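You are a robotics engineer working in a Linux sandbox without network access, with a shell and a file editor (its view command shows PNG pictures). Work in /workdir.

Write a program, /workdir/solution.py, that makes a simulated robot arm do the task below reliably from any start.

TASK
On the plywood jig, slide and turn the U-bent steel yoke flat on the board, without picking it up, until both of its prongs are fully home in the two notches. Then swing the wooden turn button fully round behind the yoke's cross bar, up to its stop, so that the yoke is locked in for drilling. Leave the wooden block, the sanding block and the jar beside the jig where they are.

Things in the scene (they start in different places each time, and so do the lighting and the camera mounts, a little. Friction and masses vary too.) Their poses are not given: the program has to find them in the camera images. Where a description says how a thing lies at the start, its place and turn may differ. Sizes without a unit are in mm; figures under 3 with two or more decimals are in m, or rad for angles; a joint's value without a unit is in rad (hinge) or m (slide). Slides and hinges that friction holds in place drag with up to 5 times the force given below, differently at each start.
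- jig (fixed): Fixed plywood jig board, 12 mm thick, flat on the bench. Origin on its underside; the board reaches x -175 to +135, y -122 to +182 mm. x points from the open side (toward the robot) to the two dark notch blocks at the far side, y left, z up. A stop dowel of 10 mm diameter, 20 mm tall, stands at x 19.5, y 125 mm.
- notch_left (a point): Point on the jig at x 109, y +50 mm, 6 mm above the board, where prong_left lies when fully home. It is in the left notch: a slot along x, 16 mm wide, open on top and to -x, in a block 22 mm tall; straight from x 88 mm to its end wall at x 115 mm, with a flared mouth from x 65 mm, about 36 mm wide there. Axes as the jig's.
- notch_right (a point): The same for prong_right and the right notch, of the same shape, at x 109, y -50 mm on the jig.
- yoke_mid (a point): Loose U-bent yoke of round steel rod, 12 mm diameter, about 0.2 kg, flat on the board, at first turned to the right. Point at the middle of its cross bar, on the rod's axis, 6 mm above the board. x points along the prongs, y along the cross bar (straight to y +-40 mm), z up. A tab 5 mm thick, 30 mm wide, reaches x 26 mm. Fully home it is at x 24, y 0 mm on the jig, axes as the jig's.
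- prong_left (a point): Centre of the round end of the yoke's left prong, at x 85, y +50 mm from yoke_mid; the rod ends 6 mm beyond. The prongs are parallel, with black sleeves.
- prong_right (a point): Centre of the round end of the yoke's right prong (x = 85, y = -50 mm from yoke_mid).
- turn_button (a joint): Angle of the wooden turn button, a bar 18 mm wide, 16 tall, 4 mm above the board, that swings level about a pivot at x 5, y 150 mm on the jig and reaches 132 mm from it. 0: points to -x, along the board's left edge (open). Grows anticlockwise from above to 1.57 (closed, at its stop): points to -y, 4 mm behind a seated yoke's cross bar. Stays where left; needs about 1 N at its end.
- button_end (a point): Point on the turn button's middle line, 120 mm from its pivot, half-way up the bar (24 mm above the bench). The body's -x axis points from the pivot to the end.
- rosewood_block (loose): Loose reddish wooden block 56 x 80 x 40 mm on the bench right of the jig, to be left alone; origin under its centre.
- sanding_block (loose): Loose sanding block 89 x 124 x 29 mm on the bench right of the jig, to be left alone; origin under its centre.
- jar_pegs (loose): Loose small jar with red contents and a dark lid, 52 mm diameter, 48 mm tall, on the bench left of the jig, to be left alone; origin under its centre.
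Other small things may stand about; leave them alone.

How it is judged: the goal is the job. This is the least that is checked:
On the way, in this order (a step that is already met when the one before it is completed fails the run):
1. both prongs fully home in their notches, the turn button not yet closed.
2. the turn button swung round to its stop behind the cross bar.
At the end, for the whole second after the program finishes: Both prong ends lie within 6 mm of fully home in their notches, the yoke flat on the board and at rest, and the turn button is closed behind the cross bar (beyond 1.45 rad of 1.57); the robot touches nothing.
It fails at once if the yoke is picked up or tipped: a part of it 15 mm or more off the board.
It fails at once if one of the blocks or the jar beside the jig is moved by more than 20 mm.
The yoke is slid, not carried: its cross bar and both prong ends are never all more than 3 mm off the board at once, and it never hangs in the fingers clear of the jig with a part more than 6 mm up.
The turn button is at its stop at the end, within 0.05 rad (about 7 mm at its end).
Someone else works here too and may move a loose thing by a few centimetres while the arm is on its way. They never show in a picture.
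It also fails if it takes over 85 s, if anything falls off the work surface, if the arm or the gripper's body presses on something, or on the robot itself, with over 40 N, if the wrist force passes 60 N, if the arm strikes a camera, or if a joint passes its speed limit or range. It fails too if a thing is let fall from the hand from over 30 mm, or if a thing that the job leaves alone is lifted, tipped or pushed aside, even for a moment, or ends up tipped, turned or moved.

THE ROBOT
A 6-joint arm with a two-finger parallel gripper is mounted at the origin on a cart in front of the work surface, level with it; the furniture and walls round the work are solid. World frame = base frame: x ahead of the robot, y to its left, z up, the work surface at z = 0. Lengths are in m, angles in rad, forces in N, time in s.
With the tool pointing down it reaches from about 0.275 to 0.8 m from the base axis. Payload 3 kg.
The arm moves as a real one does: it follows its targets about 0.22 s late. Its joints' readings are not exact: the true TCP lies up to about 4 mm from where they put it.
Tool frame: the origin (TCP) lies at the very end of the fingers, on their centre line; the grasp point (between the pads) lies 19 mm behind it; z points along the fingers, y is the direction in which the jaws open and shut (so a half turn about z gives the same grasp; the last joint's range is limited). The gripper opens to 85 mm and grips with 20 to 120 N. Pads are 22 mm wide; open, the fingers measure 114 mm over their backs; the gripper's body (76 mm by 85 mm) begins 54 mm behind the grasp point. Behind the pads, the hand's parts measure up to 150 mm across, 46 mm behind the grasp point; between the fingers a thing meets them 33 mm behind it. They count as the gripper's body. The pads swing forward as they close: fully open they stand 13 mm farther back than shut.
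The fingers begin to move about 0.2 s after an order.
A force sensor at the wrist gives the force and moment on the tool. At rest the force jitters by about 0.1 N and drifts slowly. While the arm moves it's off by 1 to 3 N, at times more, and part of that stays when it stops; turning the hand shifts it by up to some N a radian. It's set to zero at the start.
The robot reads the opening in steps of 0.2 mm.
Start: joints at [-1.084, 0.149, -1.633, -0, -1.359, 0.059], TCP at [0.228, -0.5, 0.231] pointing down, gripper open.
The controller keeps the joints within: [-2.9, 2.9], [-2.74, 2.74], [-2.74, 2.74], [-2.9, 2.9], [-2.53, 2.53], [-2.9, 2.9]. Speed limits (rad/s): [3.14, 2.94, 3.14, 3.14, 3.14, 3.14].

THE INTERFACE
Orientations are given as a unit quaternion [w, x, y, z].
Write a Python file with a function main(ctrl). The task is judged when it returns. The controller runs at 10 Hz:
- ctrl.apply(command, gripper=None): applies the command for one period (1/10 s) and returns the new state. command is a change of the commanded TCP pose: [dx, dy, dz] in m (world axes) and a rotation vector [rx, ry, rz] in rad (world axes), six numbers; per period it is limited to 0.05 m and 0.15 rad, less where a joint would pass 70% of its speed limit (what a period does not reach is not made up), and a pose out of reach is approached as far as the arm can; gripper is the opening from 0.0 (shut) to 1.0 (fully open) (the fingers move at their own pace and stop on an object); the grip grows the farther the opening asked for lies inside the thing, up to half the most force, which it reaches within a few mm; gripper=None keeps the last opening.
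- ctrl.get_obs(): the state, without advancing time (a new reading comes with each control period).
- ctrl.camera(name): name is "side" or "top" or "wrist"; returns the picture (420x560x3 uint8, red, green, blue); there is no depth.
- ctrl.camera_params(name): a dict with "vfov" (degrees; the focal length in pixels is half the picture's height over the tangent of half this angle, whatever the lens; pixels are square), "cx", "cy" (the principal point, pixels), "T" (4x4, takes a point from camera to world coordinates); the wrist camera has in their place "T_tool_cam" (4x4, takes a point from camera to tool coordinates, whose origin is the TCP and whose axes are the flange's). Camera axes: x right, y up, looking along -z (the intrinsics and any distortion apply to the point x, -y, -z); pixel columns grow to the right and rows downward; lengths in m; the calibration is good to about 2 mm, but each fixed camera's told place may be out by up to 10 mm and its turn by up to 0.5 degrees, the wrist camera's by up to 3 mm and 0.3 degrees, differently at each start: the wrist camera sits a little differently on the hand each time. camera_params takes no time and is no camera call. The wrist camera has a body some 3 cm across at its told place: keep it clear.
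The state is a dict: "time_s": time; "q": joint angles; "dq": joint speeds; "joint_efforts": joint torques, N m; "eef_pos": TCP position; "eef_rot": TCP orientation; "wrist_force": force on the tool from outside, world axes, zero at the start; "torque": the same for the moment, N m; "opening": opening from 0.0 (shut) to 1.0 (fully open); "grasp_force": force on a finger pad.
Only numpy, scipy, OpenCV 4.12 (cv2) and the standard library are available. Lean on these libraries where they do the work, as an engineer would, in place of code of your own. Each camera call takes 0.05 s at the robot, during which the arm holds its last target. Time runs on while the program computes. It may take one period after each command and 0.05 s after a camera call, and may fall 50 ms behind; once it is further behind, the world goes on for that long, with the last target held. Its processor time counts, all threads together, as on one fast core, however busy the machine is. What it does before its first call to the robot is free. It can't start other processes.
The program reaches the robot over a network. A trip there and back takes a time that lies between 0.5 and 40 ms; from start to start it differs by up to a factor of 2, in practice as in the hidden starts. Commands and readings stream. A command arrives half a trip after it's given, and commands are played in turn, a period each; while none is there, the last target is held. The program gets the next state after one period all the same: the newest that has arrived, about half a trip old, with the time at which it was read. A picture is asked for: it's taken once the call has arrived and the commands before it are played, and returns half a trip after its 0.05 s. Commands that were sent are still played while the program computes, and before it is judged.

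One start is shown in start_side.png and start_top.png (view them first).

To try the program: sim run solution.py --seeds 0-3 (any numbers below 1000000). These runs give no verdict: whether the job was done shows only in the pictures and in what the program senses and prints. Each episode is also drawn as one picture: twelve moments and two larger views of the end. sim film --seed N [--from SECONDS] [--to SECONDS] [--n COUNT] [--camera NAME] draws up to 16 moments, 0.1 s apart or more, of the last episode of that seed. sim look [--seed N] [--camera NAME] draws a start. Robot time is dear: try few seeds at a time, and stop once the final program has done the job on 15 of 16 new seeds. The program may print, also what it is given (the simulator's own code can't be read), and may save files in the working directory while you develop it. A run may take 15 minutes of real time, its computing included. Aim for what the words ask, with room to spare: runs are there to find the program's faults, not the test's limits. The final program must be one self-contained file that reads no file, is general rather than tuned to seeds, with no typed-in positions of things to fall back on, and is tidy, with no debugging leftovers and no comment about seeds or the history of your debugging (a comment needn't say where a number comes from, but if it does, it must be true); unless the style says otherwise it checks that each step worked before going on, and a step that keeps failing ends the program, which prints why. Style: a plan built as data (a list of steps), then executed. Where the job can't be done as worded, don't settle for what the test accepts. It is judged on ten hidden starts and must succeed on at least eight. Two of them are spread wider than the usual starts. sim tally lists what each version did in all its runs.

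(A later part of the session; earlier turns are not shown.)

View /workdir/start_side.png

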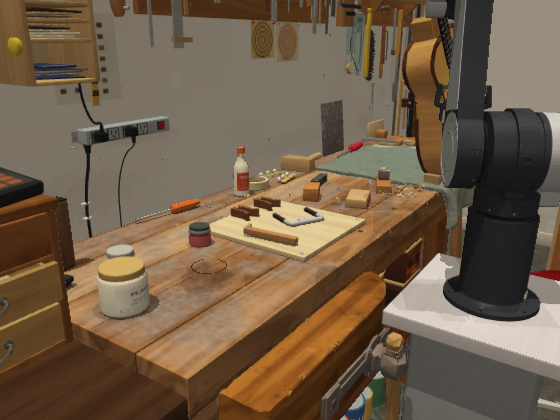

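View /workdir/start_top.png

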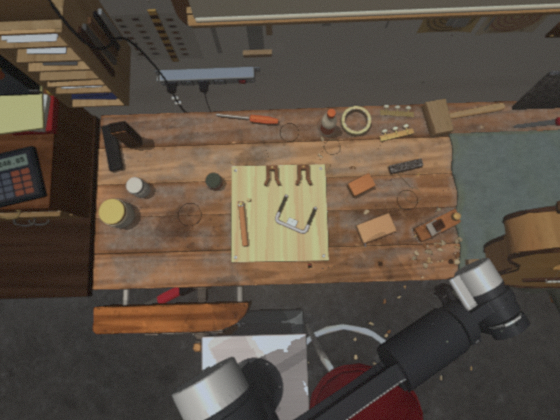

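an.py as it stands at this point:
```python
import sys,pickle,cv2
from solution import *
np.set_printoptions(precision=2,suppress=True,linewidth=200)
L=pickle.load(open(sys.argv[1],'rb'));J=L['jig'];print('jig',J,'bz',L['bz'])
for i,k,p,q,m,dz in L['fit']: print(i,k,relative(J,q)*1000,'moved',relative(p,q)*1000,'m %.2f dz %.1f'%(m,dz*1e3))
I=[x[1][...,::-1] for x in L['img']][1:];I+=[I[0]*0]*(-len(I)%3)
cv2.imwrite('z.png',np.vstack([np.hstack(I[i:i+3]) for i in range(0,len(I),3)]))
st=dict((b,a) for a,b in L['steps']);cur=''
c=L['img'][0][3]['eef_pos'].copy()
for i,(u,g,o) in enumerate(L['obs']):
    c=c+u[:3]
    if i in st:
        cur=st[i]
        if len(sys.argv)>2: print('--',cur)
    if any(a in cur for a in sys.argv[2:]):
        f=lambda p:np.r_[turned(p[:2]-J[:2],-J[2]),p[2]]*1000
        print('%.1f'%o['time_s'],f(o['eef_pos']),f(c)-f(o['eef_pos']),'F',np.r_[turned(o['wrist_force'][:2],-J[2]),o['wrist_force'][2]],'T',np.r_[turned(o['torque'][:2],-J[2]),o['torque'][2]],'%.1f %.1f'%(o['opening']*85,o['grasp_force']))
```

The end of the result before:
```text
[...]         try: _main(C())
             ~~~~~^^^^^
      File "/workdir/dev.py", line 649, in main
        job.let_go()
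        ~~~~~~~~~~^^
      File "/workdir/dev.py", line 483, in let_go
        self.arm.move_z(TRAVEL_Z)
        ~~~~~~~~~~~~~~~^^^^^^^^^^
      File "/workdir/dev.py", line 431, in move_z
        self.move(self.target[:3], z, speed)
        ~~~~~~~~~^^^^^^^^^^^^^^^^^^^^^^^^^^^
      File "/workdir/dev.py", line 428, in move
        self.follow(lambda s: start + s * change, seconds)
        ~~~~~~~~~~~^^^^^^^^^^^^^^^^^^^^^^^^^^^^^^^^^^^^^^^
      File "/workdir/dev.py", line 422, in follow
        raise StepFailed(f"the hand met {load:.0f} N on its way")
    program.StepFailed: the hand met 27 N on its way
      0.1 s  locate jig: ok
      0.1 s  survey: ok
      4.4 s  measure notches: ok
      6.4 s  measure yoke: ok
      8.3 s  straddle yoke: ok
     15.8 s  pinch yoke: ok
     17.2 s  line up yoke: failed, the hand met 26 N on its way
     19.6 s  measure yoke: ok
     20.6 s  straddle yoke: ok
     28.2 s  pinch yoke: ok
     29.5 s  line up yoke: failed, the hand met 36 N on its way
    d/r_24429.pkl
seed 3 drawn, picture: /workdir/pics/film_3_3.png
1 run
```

```bash
cd /workdir; python3 an.py d/r_24429.pkl straddle pinch line | cut -c1-150 | head -170
```

View /workdir/z.png

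```text
jig [0.57 0.02 0.04] bz 0.011165149413437334
0 jig [ 2.15 -9.89 -6.77] moved [-2.42 -1.71 33.77] m 0.80 dz 0.0
1 jig [-0.04 -1.41 -1.37] moved [-2.25  8.46  5.4 ] m 0.99 dz 0.4
1 btn [  5.11 148.9  179.75] moved [0.   0.33 1.12] m 1.00 dz 0.0
1 yoke [ -87.83   -3.34 -780.17] moved [ -0.88   0.74 -10.86] m 1.00 dz 0.0
2 jig [0. 0. 0.] moved [0.03 1.41 1.37] m 0.97 dz -0.8
3 yoke [ -87.43   -1.38 -779.29] moved [ -1.08   1.47 -11.35] m 1.00 dz 0.0
4 yoke [ -87.24   -1.52 -777.14] moved [0.24 0.03 2.15] m 1.00 dz -1.5
5 yoke [ -86.88   -1.37 -778.87] moved [ 0.15  0.37 -1.73] m 1.00 dz -1.3
6 yoke [ -86.75   -1.38 -781.14] moved [ 0.09  0.08 -2.27] m 1.00 dz -1.2
7 yoke [ -87.38   -1.76 -683.81] moved [-0.91  0.2  14.33] m 1.00 dz 0.0
8 yoke [ -86.99   -1.86 -682.18] moved [0.36 0.17 1.63] m 1.00 dz -1.6
9 yoke [ -86.78   -1.74 -683.81] moved [ 0.09  0.22 -1.64] m 1.00 dz -1.3
10 yoke [ -86.63   -1.76 -683.92] moved [ 0.13  0.08 -0.1 ] m 1.00 dz -1.2
-- survey
-- measure notches
-- measure yoke
-- straddle yoke
8.5 [-101.46  -60.02  120.53] [-0.22  0.05 -0.51] F [-0.18 -0.41 -0.39] T [-0.01 -0.    0.01] 85.0 0.0
8.6 [-101.54  -60.01  120.5 ] [ 0.3   1.09 -2.24] F [-0.13 -0.28 -0.5 ] T [-0.01  0.01  0.  ] 85.0 0.0
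8.7 [-101.46  -60.    120.39] [ 1.48  4.13 -7.28] F [-0.19 -0.12 -0.51] T [-0.01  0.    0.  ] 76.2 0.0
8.8 [-100.32  -60.09  119.97] [  2.33   9.02 -14.97] F [-0.38 -0.35 -0.09] T [ 0.01  0.01 -0.01] 62.3 0.0
8.9 [-98.62 -59.2  117.38] [  3.19  14.31 -22.8 ] F [-0.23 -0.92  0.05] T [-0.04  0.02 -0.  ] 52.2 0.0
9.0 [-97.03 -54.73 109.39] [  4.51  16.89 -26.68] F [ 0.52 -0.88 -0.22] T [-0.02  0.   -0.  ] 52.0 0.0
9.1 [-95.17 -48.15  98.51] [  5.7   17.64 -28.19] F [ 0.79 -0.32 -0.58] T [-0.02  0.01 -0.  ] 52.0 0.0
9.2 [-92.77 -40.73  86.61] [  6.21  17.26 -28.16] F [-0.31  0.13  0.37] T [-0.01  0.02  0.02] 52.0 0.0
9.3 [-90.   -33.22  74.54] [  6.    15.93 -26.51] F [-1.02 -1.35  0.59] T [-0.01  0.01 -0.01] 52.0 0.0
9.4 [-87.29 -26.04  62.91] [  5.28  13.56 -22.98] F [-0.93 -0.36  0.3 ] T [ 0.01 -0.   -0.  ] 52.0 0.0
9.5 [-85.24 -19.79  52.26] [  4.5   10.35 -17.47] F [ 0.62 -0.76  0.11] T [ 0.    0.01 -0.01] 52.0 0.0
9.6 [-83.96 -14.84  43.46] [  3.65   6.45 -10.45] F [-0.47 -0.33 -0.07] T [-0.   -0.   -0.01] 52.0 0.0
9.7 [-83.22 -11.5   37.41] [ 2.91  3.11 -4.4 ] F [-0.63 -0.25 -0.32] T [-0.    0.    0.01] 52.0 0.0
9.8 [-82.82  -9.73  34.27] [ 2.51  1.34 -1.25] F [-0.25 -0.04 -0.39] T [-0.   -0.01 -0.01] 52.0 0.0
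9.9 [-82.52  -9.04  33.13] [ 2.2   0.65 -0.11] F [-0.22 -0.22  0.05] T [-0.01 -0.    0.  ] 52.0 0.0
10.0 [-82.33  -8.78  32.73] [2.02 0.39 0.29] F [-0.32 -0.26 -0.13] T [-0.    0.01  0.  ] 52.0 0.0
10.1 [-82.28  -8.69  32.53] [1.97 0.3  0.49] F [-0.31  0.01 -0.26] T [-0.01 -0.    0.  ] 52.0 0.0
10.2 [-81.99  -8.66  32.58] [1.68 0.27 0.43] F [-0.34 -0.15 -0.17] T [-0.    0.01 -0.01] 52.0 0.0
10.4 [-80.61  -8.52  33.37] [ 0.29  0.13 -0.35] F [-0.44 -0.07 -0.33] T [-0.01  0.01 -0.01] 52.0 0.0
10.5 [-80.46  -8.57  33.43] [ 0.15  0.18 -0.42] F [-0.95 -0.12 -0.12] T [-0.01  0.01  0.01] 52.0 0.0
10.6 [-80.34  -8.86  33.51] [ 0.02  0.47 -0.49] F [-0.51 -0.03 -0.33] T [0.01 0.01 0.  ] 52.0 0.0
10.7 [-80.29  -8.86  33.54] [-0.02  0.47 -1.72] F [-0.4  -0.12 -0.25] T [0.01 0.01 0.  ] 52.0 0.0
10.8 [-80.37  -8.85  33.32] [ 0.05  0.46 -2.7 ] F [-0.77  0.08 -0.34] T [ 0.    0.03 -0.  ] 52.0 0.0
10.9 [-79.87  -8.83  32.66] [-0.44  0.44 -3.25] F [-0.37 -0.14 -0.43] T [-0.    0.01 -0.01] 52.0 0.0
11.0 [-79.71  -8.83  31.74] [-0.6   0.44 -3.52] F [-0.22 -0.15 -0.22] T [ 0.    0.   -0.01] 52.0 0.0
11.1 [-79.47  -8.82  30.76] [-0.84  0.43 -3.74] F [-0.39 -0.17 -0.47] T [-0.01  0.    0.  ] 52.0 0.0
11.2 [-79.22  -8.8   29.75] [-1.09  0.41 -3.93] F [-0.2   0.2  -0.16] T [-0.01  0.    0.01] 52.0 0.0
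11.3 [-78.93  -8.76  28.76] [-1.38  0.37 -4.14] F [-0.62 -0.13 -0.44] T [-0.02  0.01  0.  ] 52.0 0.0
11.4 [-78.67  -8.77  27.73] [-1.64  0.38 -4.31] F [-0.37 -0.24 -0.29] T [-0.01  0.   -0.  ] 52.0 0.0
11.5 [-78.4   -8.74  26.71] [-1.92  0.35 -4.49] F [-0.67 -0.2  -0.35] T [ 0.    0.02 -0.  ] 52.0 0.0
11.6 [-78.15  -8.76  25.65] [-2.17  0.37 -4.63] F [-0.47 -0.12 -0.26] T [-0.    0.02 -0.01] 52.0 0.0
11.7 [-77.86  -8.74  24.66] [-2.45  0.35 -4.84] F [-0.16  0.09 -0.16] T [-0.   -0.01  0.  ] 52.0 0.0
11.8 [-78.71  -8.76  22.91] [-1.6   0.37 -4.29] F [-0.77 -0.07 -0.32] T [-0.01  0.02 -0.02] 52.0 0.0
11.9 [-79.56  -8.84  21.17] [-0.75  0.45 -3.76] F [ 0.17 -0.04 -0.28] T [-0.    0.03  0.  ] 52.0 0.0
12.0 [-79.84  -8.82  19.77] [-0.47  0.43 -3.55] F [-0.05  0.11 -0.47] T [ 0.    0.01 -0.  ] 52.0 0.0
12.1 [-79.95  -8.83  18.51] [-0.36  0.44 -3.5 ] F [-0.13 -0.17 -0.27] T [-0.01  0.01  0.  ] 52.0 0.0
12.2 [-80.06  -8.84  17.26] [-0.26  0.45 -2.54] F [-0.25 -0.29  0.01] T [-0.02  0.   -0.  ] 52.0 0.0
12.3 [-80.15  -8.85  16.22] [-0.17  0.46 -1.81] F [-0.3  -0.05 -0.01] T [-0.01  0.    0.  ] 52.0 0.0
12.4 [-80.22  -8.84  15.56] [-0.09  0.45 -1.44] F [-0.25  0.02 -0.05] T [0. 0. 0.] 52.0 0.0
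12.5 [-80.18  -8.85  15.18] [-0.13  0.46 -1.36] F [-0.11 -0.19 -0.2 ] T [-0.   -0.01  0.01] 52.0 0.0
12.6 [-80.14  -8.84  14.87] [-0.17  0.45 -1.35] F [-0.37  0.06 -0.47] T [-0.01  0.02 -0.01] 52.0 0.0
12.7 [-80.19  -8.84  14.51] [-0.12  0.45 -1.29] F [-0.34  0.01 -0.13] T [-0.01  0.02 -0.  ] 52.0 0.0
12.8 [-80.19  -8.85  14.21] [-0.12  0.46 -1.29] F [-0.34 -0.14 -0.01] T [ 0.    0.02 -0.01] 52.0 0.0
12.9 [-80.19  -8.84  13.89] [-0.12  0.45 -1.28] F [-0.27 -0.17 -0.35] T [ 0.01  0.   -0.01] 52.0 0.0
13.0 [-80.19  -8.85  13.59] [-0.12  0.45 -1.28] F [-0.27 -0.02 -0.32] T [-0.    0.    0.01] 52.0 0.0
13.1 [-80.2   -8.85  13.28] [-0.11  0.45 -1.26] F [-0.41 -0.03 -0.25] T [-0.    0.    0.01] 52.0 0.0
13.2 [-80.2   -8.86  12.98] [-0.12  0.47 -1.26] F [-0.37 -0.13 -0.34] T [-0. -0.  0.] 52.0 0.0
13.3 [-80.2   -8.84  12.67] [-0.12  0.45 -1.25] F [-0.53 -0.31 -0.26] T [ 0.    0.01 -0.01] 52.0 0.0
13.4 [-80.22  -8.85  12.37] [-0.09  0.46 -1.25] F [-0.32 -0.14 -0.43] T [-0.    0.01 -0.  ] 52.0 0.0
13.5 [-80.23  -8.86  12.07] [-0.08  0.47 -1.25] F [-0.08  0.02 -0.28] T [-0.01  0.01 -0.01] 52.0 0.0
13.6 [-80.2   -8.84  11.78] [-0.11  0.45 -1.26] F [-0.23 -0.17 -0.69] T [-0.01  0.01 -0.  ] 52.0 0.0
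13.7 [-80.2   -8.83  11.48] [-0.11  0.43 -1.26] F [-0.33 -0.23 -0.1 ] T [-0.  0.  0.] 52.0 0.0
13.8 [-80.29  -8.49  11.11] [-0.02  0.1  -1.19] F [-0.48 -0.21  0.12] T [-0.    0.02  0.01] 52.0 0.0
13.9 [-80.28  -8.49  10.82] [-0.04  0.1  -1.2 ] F [-0.38 -0.25 -0.21] T [-0.01  0.01 -0.01] 52.0 0.0
14.0 [-80.26  -8.5   10.52] [-0.05  0.11 -1.2 ] F [-0.44 -0.12 -0.01] T [-0.01  0.   -0.  ] 52.0 0.0
14.1 [-80.25  -8.48  10.23] [-0.06  0.09 -1.21] F [-0.62  0.04 -0.16] T [-0.    0.01  0.  ] 52.0 0.0
14.2 [-80.27  -8.48   9.92] [-0.04  0.09 -1.2 ] F [-0.32  0.03 -0.18] T [ 0.   -0.01 -0.01] 52.0 0.0
14.3 [-80.25  -8.5    9.65] [-0.07  0.11 -1.23] F [-0.18  0.05 -0.29] T [-0.01 -0.01 -0.  ] 52.0 0.0
14.4 [-80.26  -8.48   9.32] [-0.05  0.09 -1.21] F [-0.39 -0.14 -0.13] T [0.01 0.   0.01] 52.0 0.0
14.5 [-80.28  -8.49   9.02] [-0.03  0.1  -1.2 ] F [-0.17  0.03 -0.2 ] T [-0.    0.01  0.  ] 52.0 0.0
14.6 [-80.26  -8.49   8.73] [-0.06  0.1  -1.21] F [-0.43 -0.06 -0.16] T [ 0.   -0.01 -0.  ] 52.0 0.0
14.7 [-80.26  -8.49   8.42] [-0.05  0.1  -1.2 ] F [-0.55 -0.03 -0.33] T [0.01 0.01 0.01] 52.0 0.0
14.8 [-80.26  -8.48   8.22] [-0.05  0.09 -1.3 ] F [-1.74  0.1   5.68] T [-0.08  0.16 -0.02] 52.0 3.0
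14.9 [-80.25  -8.49   8.21] [-0.07  0.09  1.53] F [-1.92  0.22  8.15] T [-0.07  0.18 -0.01] 52.0 4.2
15.0 [-80.24  -8.49   8.21] [-0.07  0.1   2.22] F [-1.8   0.05  8.14] T [-0.09  0.18 -0.02] 52.0 4.2
15.1 [-80.25  -8.5    8.21] [-0.07  0.11  3.61] F [-1.75  0.09  8.11] T [-0.06  0.18 -0.01] 52.0 4.2
15.2 [-80.25  -8.5    8.2 ] [-0.06  0.11  4.31] F [-1.74  0.09  8.12] T [-0.08  0.18  0.  ] 52.0 4.2
15.3 [-80.23  -8.48   8.21] [-0.08  0.09  4.3 ] F [-1.79  0.05  8.29] T [-0.08  0.18 -0.  ] 52.0 4.2
15.4 [-80.29  -8.5    8.21] [-0.03  0.11  4.31] F [1.26 0.31 6.12] T [-0.05 -0.41 -0.01] 52.0 3.2
15.5 [-80.29  -8.48   8.21] [-0.02  0.09  4.3 ] F [1.14 0.24 5.99] T [-0.03 -0.4  -0.  ] 52.0 3.2
15.6 [-80.28  -8.49   8.22] [-0.03  0.1   4.29] F [1.2  0.16 6.07] T [-0.05 -0.41  0.01] 52.0 3.2
15.7 [-80.25  -8.5    8.24] [-0.06  0.1   4.27] F [1.22 0.32 6.11] T [-0.03 -0.39  0.01] 52.0 3.2
15.8 [-80.28  -8.5    8.21] [-0.03  0.11  4.3 ] F [1.24 0.36 6.09] T [-0.03 -0.41  0.02] 52.0 3.2
-- pinch yoke
16.0 [-80.27  -8.48   8.22] [-0.04  0.09  4.29] F [1.33 0.3  6.01] T [-0.03 -0.41  0.  ] 52.0 3.2
16.1 [-80.29  -8.5    8.2 ] [-0.02  0.11  4.31] F [1.29 0.36 5.96] T [-0.04 -0.4  -0.  ] 52.0 3.2
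16.2 [-79.82  -8.46   9.56] [-0.49  0.07  2.95] F [-7.47  7.5  50.54] T [2.52 2.41 0.18] 42.9 23.7
16.3 [-79.4   -8.45  11.02] [-0.92  0.06  1.49] F [-1.29 -0.92 44.73] T [-0.11  0.25  0.14] 30.7 51.9
16.4 [-79.38  -8.45  11.06] [-0.93  0.06  1.46] F [-1.09 -1.06 40.93] T [-0.13  0.2   0.12] 30.7 52.3
16.5 [-79.38  -8.44  11.05] [-0.93  0.05  1.46] F [-1.13 -0.88 41.07] T [-0.12  0.21  0.13] 30.7 52.4
16.6 [-79.38  -8.44  11.06] [-0.93  0.05  1.45] F [-1.16 -0.97 40.86] T [-0.1   0.2   0.13] 30.7 52.4
16.7 [-79.39  -8.46  11.05] [-0.92  0.07  1.46] F [-1.19 -1.   40.83] T [-0.11  0.2   0.13] 30.7 52.4
16.8 [-79.37  -8.45  11.06] [-0.94  0.06  1.45] F [-1.06 -0.96 40.85] T [-0.11  0.22  0.14] 30.7 52.4
16.9 [-79.39  -8.45  11.05] [-0.92  0.06  1.46] F [-1.11 -0.97 40.81] T [-0.11  0.22  0.13] 30.7 52.4
17.0 [-79.38  -8.43  11.06] [-0.94  0.04  1.46] F [-1.04 -1.   40.86] T [-0.1   0.22  0.13] 30.7 52.4
17.1 [-79.39  -8.43  11.04] [-0.92  0.04  1.47] F [-1.14 -0.97 40.95] T [-0.12  0.21  0.13] 30.7 52.4
17.2 [-79.39  -8.44  11.05] [-0.93  0.05  1.46] F [-1.12 -0.84 40.84] T [-0.12  0.22  0.13] 30.7 52.4
-- line up yoke
17.4 [-79.39  -8.46  11.05] [-0.75  0.1   1.46] F [-1.05 -0.95 40.89] T [-0.11  0.21  0.12] 30.7 52.4
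17.4 [-79.41  -8.44  11.04] [-0.23  0.19  1.47] F [-1.09 -0.98 40.87] T [-0.11  0.2   0.13] 30.7 52.4
17.6 [-79.4   -8.45  11.04] [0.6  0.36 1.48] F [-1.33 -0.94 40.91] T [-0.09  0.22 -0.04] 30.7 52.4
17.6 [-79.4   -8.44  11.05] [1.74 0.58 1.46] F [-1.74 -1.11 39.41] T [-0.11  0.36 -0.45] 30.7 51.9
17.8 [-79.18  -8.35  11.13] [2.96 0.78 1.38] F [ 1.27  3.03 20.84] T [ 0.55  0.07 -0.39] 30.7 42.6
17.9 [-79.01  -8.3   11.17] [4.51 1.07 1.34] F [-2.46  4.53 15.2 ] T [ 0.84  0.46 -0.27] 30.7 38.8
17.9 [-78.81  -8.1   11.13] [-0.2  -0.19  0.06] F [-6.99 -2.87 20.7 ] T [-0.47  1.14 -0.35] 30.7 41.8
18.1 [-78.68  -8.12  11.11] [-0.33 -0.17  0.07] F [-5.   -0.33 24.11] T [-0.08  0.94 -0.4 ] 30.7 44.1
18.1 [-78.64  -8.09  11.14] [-0.37 -0.2   0.05] F [-4.03 -1.12 23.63] T [-0.12  0.7  -0.47] 30.7 43.6
18.2 [-78.78  -8.03  10.92] [-0.22 -0.25  0.26] F [-0.14  0.19 -0.35] T [ 0.03  0.01 -0.  ] 40.2 0.0
18.4 [-78.76  -8.07  10.96] [-0.24 -0.21  0.23] F [-0.03 -0.24 -0.01] T [-0.   -0.01 -0.  ] 51.7 0.0
18.4 [-78.77  -8.06  10.95] [-0.23 -0.23  0.24] F [-0.01 -0.27 -0.22] T [-0.01 -0.01 -0.01] 52.0 0.0
18.6 [-79.29  -8.1   10.63] [ 0.28 -0.19  0.55] F [ 0.2  -0.1  -0.44] T [-0.01  0.01  0.  ] 52.0 0.0
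18.6 [-79.67  -8.12  10.39] [ 0.66 -0.17  0.8 ] F [-0.04 -0.18 -0.3 ] T [-0.01  0.   -0.  ] 52.0 0.0
18.8 [-79.67  -8.1   10.38] [ 0.66 -0.18  3.18] F [-0.08 -0.2  -0.31] T [ 0.   -0.01  0.01] 52.0 0.0
18.9 [-79.66  -8.1   10.4 ] [ 0.66 -0.19 10.01] F [-0.07 -0.2  -0.43] T [-0.01 -0.01  0.  ] 52.0 0.0
18.9 [-79.37  -8.09  12.32] [ 0.36 -0.2  18.57] F [ 0.3   0.15 -0.46] T [-0.01 -0.02  0.01] 52.0 0.0
19.1 [-81.13  -8.18  18.08] [ 2.12 -0.11 25.68] F [-0.22  0.18 -0.57] T [-0.01 -0.01  0.01] 52.0 0.0
19.1 [-82.84  -8.24  26.72] [ 3.83 -0.04 30.72] F [ 0.09  0.08 -1.41] T [ 0.    0.01 -0.  ] 52.0 0.0
19.2 [-81.91  -8.22  39.12] [ 2.91 -0.07 31.19] F [-0.15 -0.93  0.33] T [0.   0.01 0.  ] 52.0 0.0
19.4 [-79.98  -8.09  53.16] [ 0.98 -0.2  27.63] F [-0.78 -1.05 -0.05] T [-0. -0.  0.] 52.0 0.0
19.4 [-79.07  -8.04  66.11] [ 0.06 -0.25 21.53] F [-0.76 -0.02 -0.27] T [ 0.01  0.   -0.  ] 52.0 0.0
19.6 [-78.76  -8.02  76.7 ] [-0.24 -0.27 13.32] F [ 1.18  0.12 -0.15] T [-0.01  0.02 -0.01] 52.0 0.0
-- measure yoke
-- straddle yoke
20.9 [-100.55  -57.97  120.49] [-0.1  -0.01 -0.47] F [-0.11  0.1  -0.39] T [-0.   -0.    0.01] 52.0 0.0
21.0 [-100.56  -58.01  120.5 ] [ 0.34  1.03 -2.25] F [-0.1  -0.03 -0.35] T [-0.01  0.01 -0.01] 52.0 0.0
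21.1 [-100.66  -58.    120.43] [ 1.68  3.97 -7.31] F [-0.33 -0.03 -0.28] T [-0.   -0.01 -0.01] 52.0 0.0
21.2 [-101.12  -58.    120.01] [  4.1    8.62 -15.01] F [-0.14  0.13 -0.19] T [ 0.    0.02 -0.  ] 52.0 0.0
21.3 [-99.33 -57.26 117.33] [  4.82  13.86 -22.74] F [-0.72 -0.04  0.43] T [-0.03  0.01 -0.  ] 52.0 0.0
21.4 [-96.9  -53.07 109.39] [  5.26  16.49 -26.68] F [-1.03 -0.11  0.21] T [-0.02  0.   -0.01] 52.0 0.0
21.5 [-94.86 -46.7   98.5 ] [  6.22  17.23 -28.17] F [0.93 0.93 0.16] T [-0.02  0.02  0.  ] 52.0 0.0
21.6 [-92.24 -39.59  86.63] [  6.47  16.93 -28.18] F [-0.82  0.2   0.81] T [-0. -0. -0.] 52.0 0.0
21.7 [-89.36 -32.54  74.59] [  6.1   15.86 -26.56] F [-0.27 -0.09  1.01] T [ 0.    0.01 -0.01] 52.0 0.0
21.8 [-86.62 -25.6   62.95] [  5.32  13.58 -23.03] F [ 0.21  0.33 -0.54] T [ 0.01 -0.   -0.01] 52.0 0.0
21.9 [-84.52 -19.54  52.33] [  4.47  10.46 -17.54] F [ 0.23  0.3  -0.49] T [-0. -0.  0.] 52.0 0.0
22.0 [-83.16 -14.7   43.57] [  3.54   6.64 -10.55] F [-0.32  0.03 -0.86] T [ 0.01  0.   -0.03] 52.0 0.0
22.1 [-82.43 -11.47  37.51] [ 2.8   3.41 -4.49] F [ 0.06  0.01 -0.8 ] T [-0.01 -0.01 -0.01] 52.0 0.0
22.2 [-82.01  -9.76  34.39] [ 2.38  1.7  -1.37] F [-0.43 -0.42 -0.26] T [0.01 0.01 0.  ] 52.0 0.0
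22.3 [-81.7   -9.08  33.23] [ 2.08  1.02 -0.21] F [-0.35  0.13  0.09] T [0.01 0.01 0.  ] 52.0 0.0
22.4 [-81.51  -8.85  32.85] [1.89 0.79 0.17] F [-0.44  0.06 -0.07] T [-0.01  0.   -0.01] 52.0 0.0
22.5 [-81.45  -8.78  32.65] [1.83 0.72 0.37] F [-0.47 -0.11  0.21] T [-0. -0.  0.] 52.0 0.0
22.6 [-81.41  -8.73  32.53] [1.78 0.66 0.49] F [-0.6  -0.22 -0.19] T [0.01 0.03 0.  ] 52.0 0.0
22.8 [-79.96  -8.62  33.38] [ 0.33  0.55 -0.36] F [-0.01  0.02 -0.21] T [ 0.   -0.01 -0.  ] 52.0 0.0
22.9 [-79.78  -8.59  33.48] [ 0.16  0.52 -0.46] F [-0.28  0.   -0.34] T [-0.01 -0.   -0.  ] 52.0 0.0
23.0 [-79.72  -8.57  33.51] [ 0.1   0.51 -0.49] F [-0.11 -0.11 -0.09] T [-0.   -0.01 -0.01] 52.0 0.0
23.1 [-79.65  -8.55  33.54] [ 0.02  0.48 -1.72] F [-0.07  0.01 -0.15] T [-0.  0.  0.] 52.0 0.0
23.2 [-79.51  -8.54  33.33] [-0.11  0.47 -2.71] F [-0.14 -0.13 -0.04] T [ 0. -0.  0.] 52.0 0.0
23.3 [-79.15  -8.53  32.66] [-0.47  0.46 -3.24] F [-0.09  0.02 -0.16] T [-0.   -0.01  0.01] 52.0 0.0
23.4 [-79.03  -8.53  31.72] [-0.59  0.46 -3.51] F [ 0.11 -0.39  0.03] T [-0.01  0.   -0.01] 52.0 0.0
23.5 [-78.8   -8.51  30.74] [-0.83  0.44 -3.72] F [-0.27  0.02 -0.48] T [-0.01 -0.   -0.  ] 52.0 0.0
23.6 [-78.55  -8.5   29.74] [-1.08  0.44 -3.92] F [-0.04  0.05 -0.38] T [-0.   -0.01  0.  ] 52.0 0.0
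23.7 [-78.24  -8.49  28.76] [-1.39  0.42 -4.15] F [-0.13 -0.22 -0.23] T [-0.01 -0.    0.01] 52.0 0.0
23.8 [-77.99  -8.47  27.74] [-1.63  0.4  -4.32] F [-0.26 -0.13 -0.14] T [ 0.    0.01 -0.01] 52.0 0.0
23.9 [-77.72  -8.46  26.7 ] [-1.9   0.4  -4.49] F [-0.16  0.26  0.09] T [-0.01  0.01 -0.  ] 52.0 0.0
24.0 [-77.45  -8.46  25.68] [-2.18  0.39 -4.67] F [-0.22 -0.07  0.02] T [0.   0.01 0.  ] 52.0 0.0
24.1 [-77.19  -8.45  24.65] [-2.44  0.38 -4.83] F [ 0.03  0.15 -0.24] T [-0.    0.01 -0.01] 52.0 0.0
24.2 [-78.    -8.47  22.91] [-1.62  0.41 -4.29] F [-0.18 -0.41 -0.22] T [-0.    0.01  0.01] 52.0 0.0
24.3 [-78.85  -8.51  21.18] [-0.77  0.45 -3.76] F [-0.24  0.32 -0.21] T [-0.  0. -0.] 52.0 0.0
24.4 [-79.16  -8.45  19.77] [-0.46  0.38 -3.55] F [-0.11 -0.29 -0.09] T [ 0.    0.01 -0.01] 52.0 0.0
24.5 [-79.35  -8.15  18.44] [-0.28  0.08 -3.43] F [-0.43 -0.24  0.04] T [-0. -0.  0.] 52.0 0.0
24.6 [-79.42  -8.16  17.21] [-0.2   0.09 -2.49] F [-0.4   0.01  0.04] T [-0.01 -0.01 -0.01] 52.0 0.0
24.7 [-79.52  -8.17  16.15] [-0.1   0.11 -1.73] F [ 0.07 -0.33 -0.1 ] T [-0.01 -0.01  0.01] 52.0 0.0
24.8 [-79.58  -8.16  15.52] [-0.04  0.09 -1.4 ] F [-0.17 -0.29 -0.21] T [-0.02  0.   -0.  ] 52.0 0.0
```

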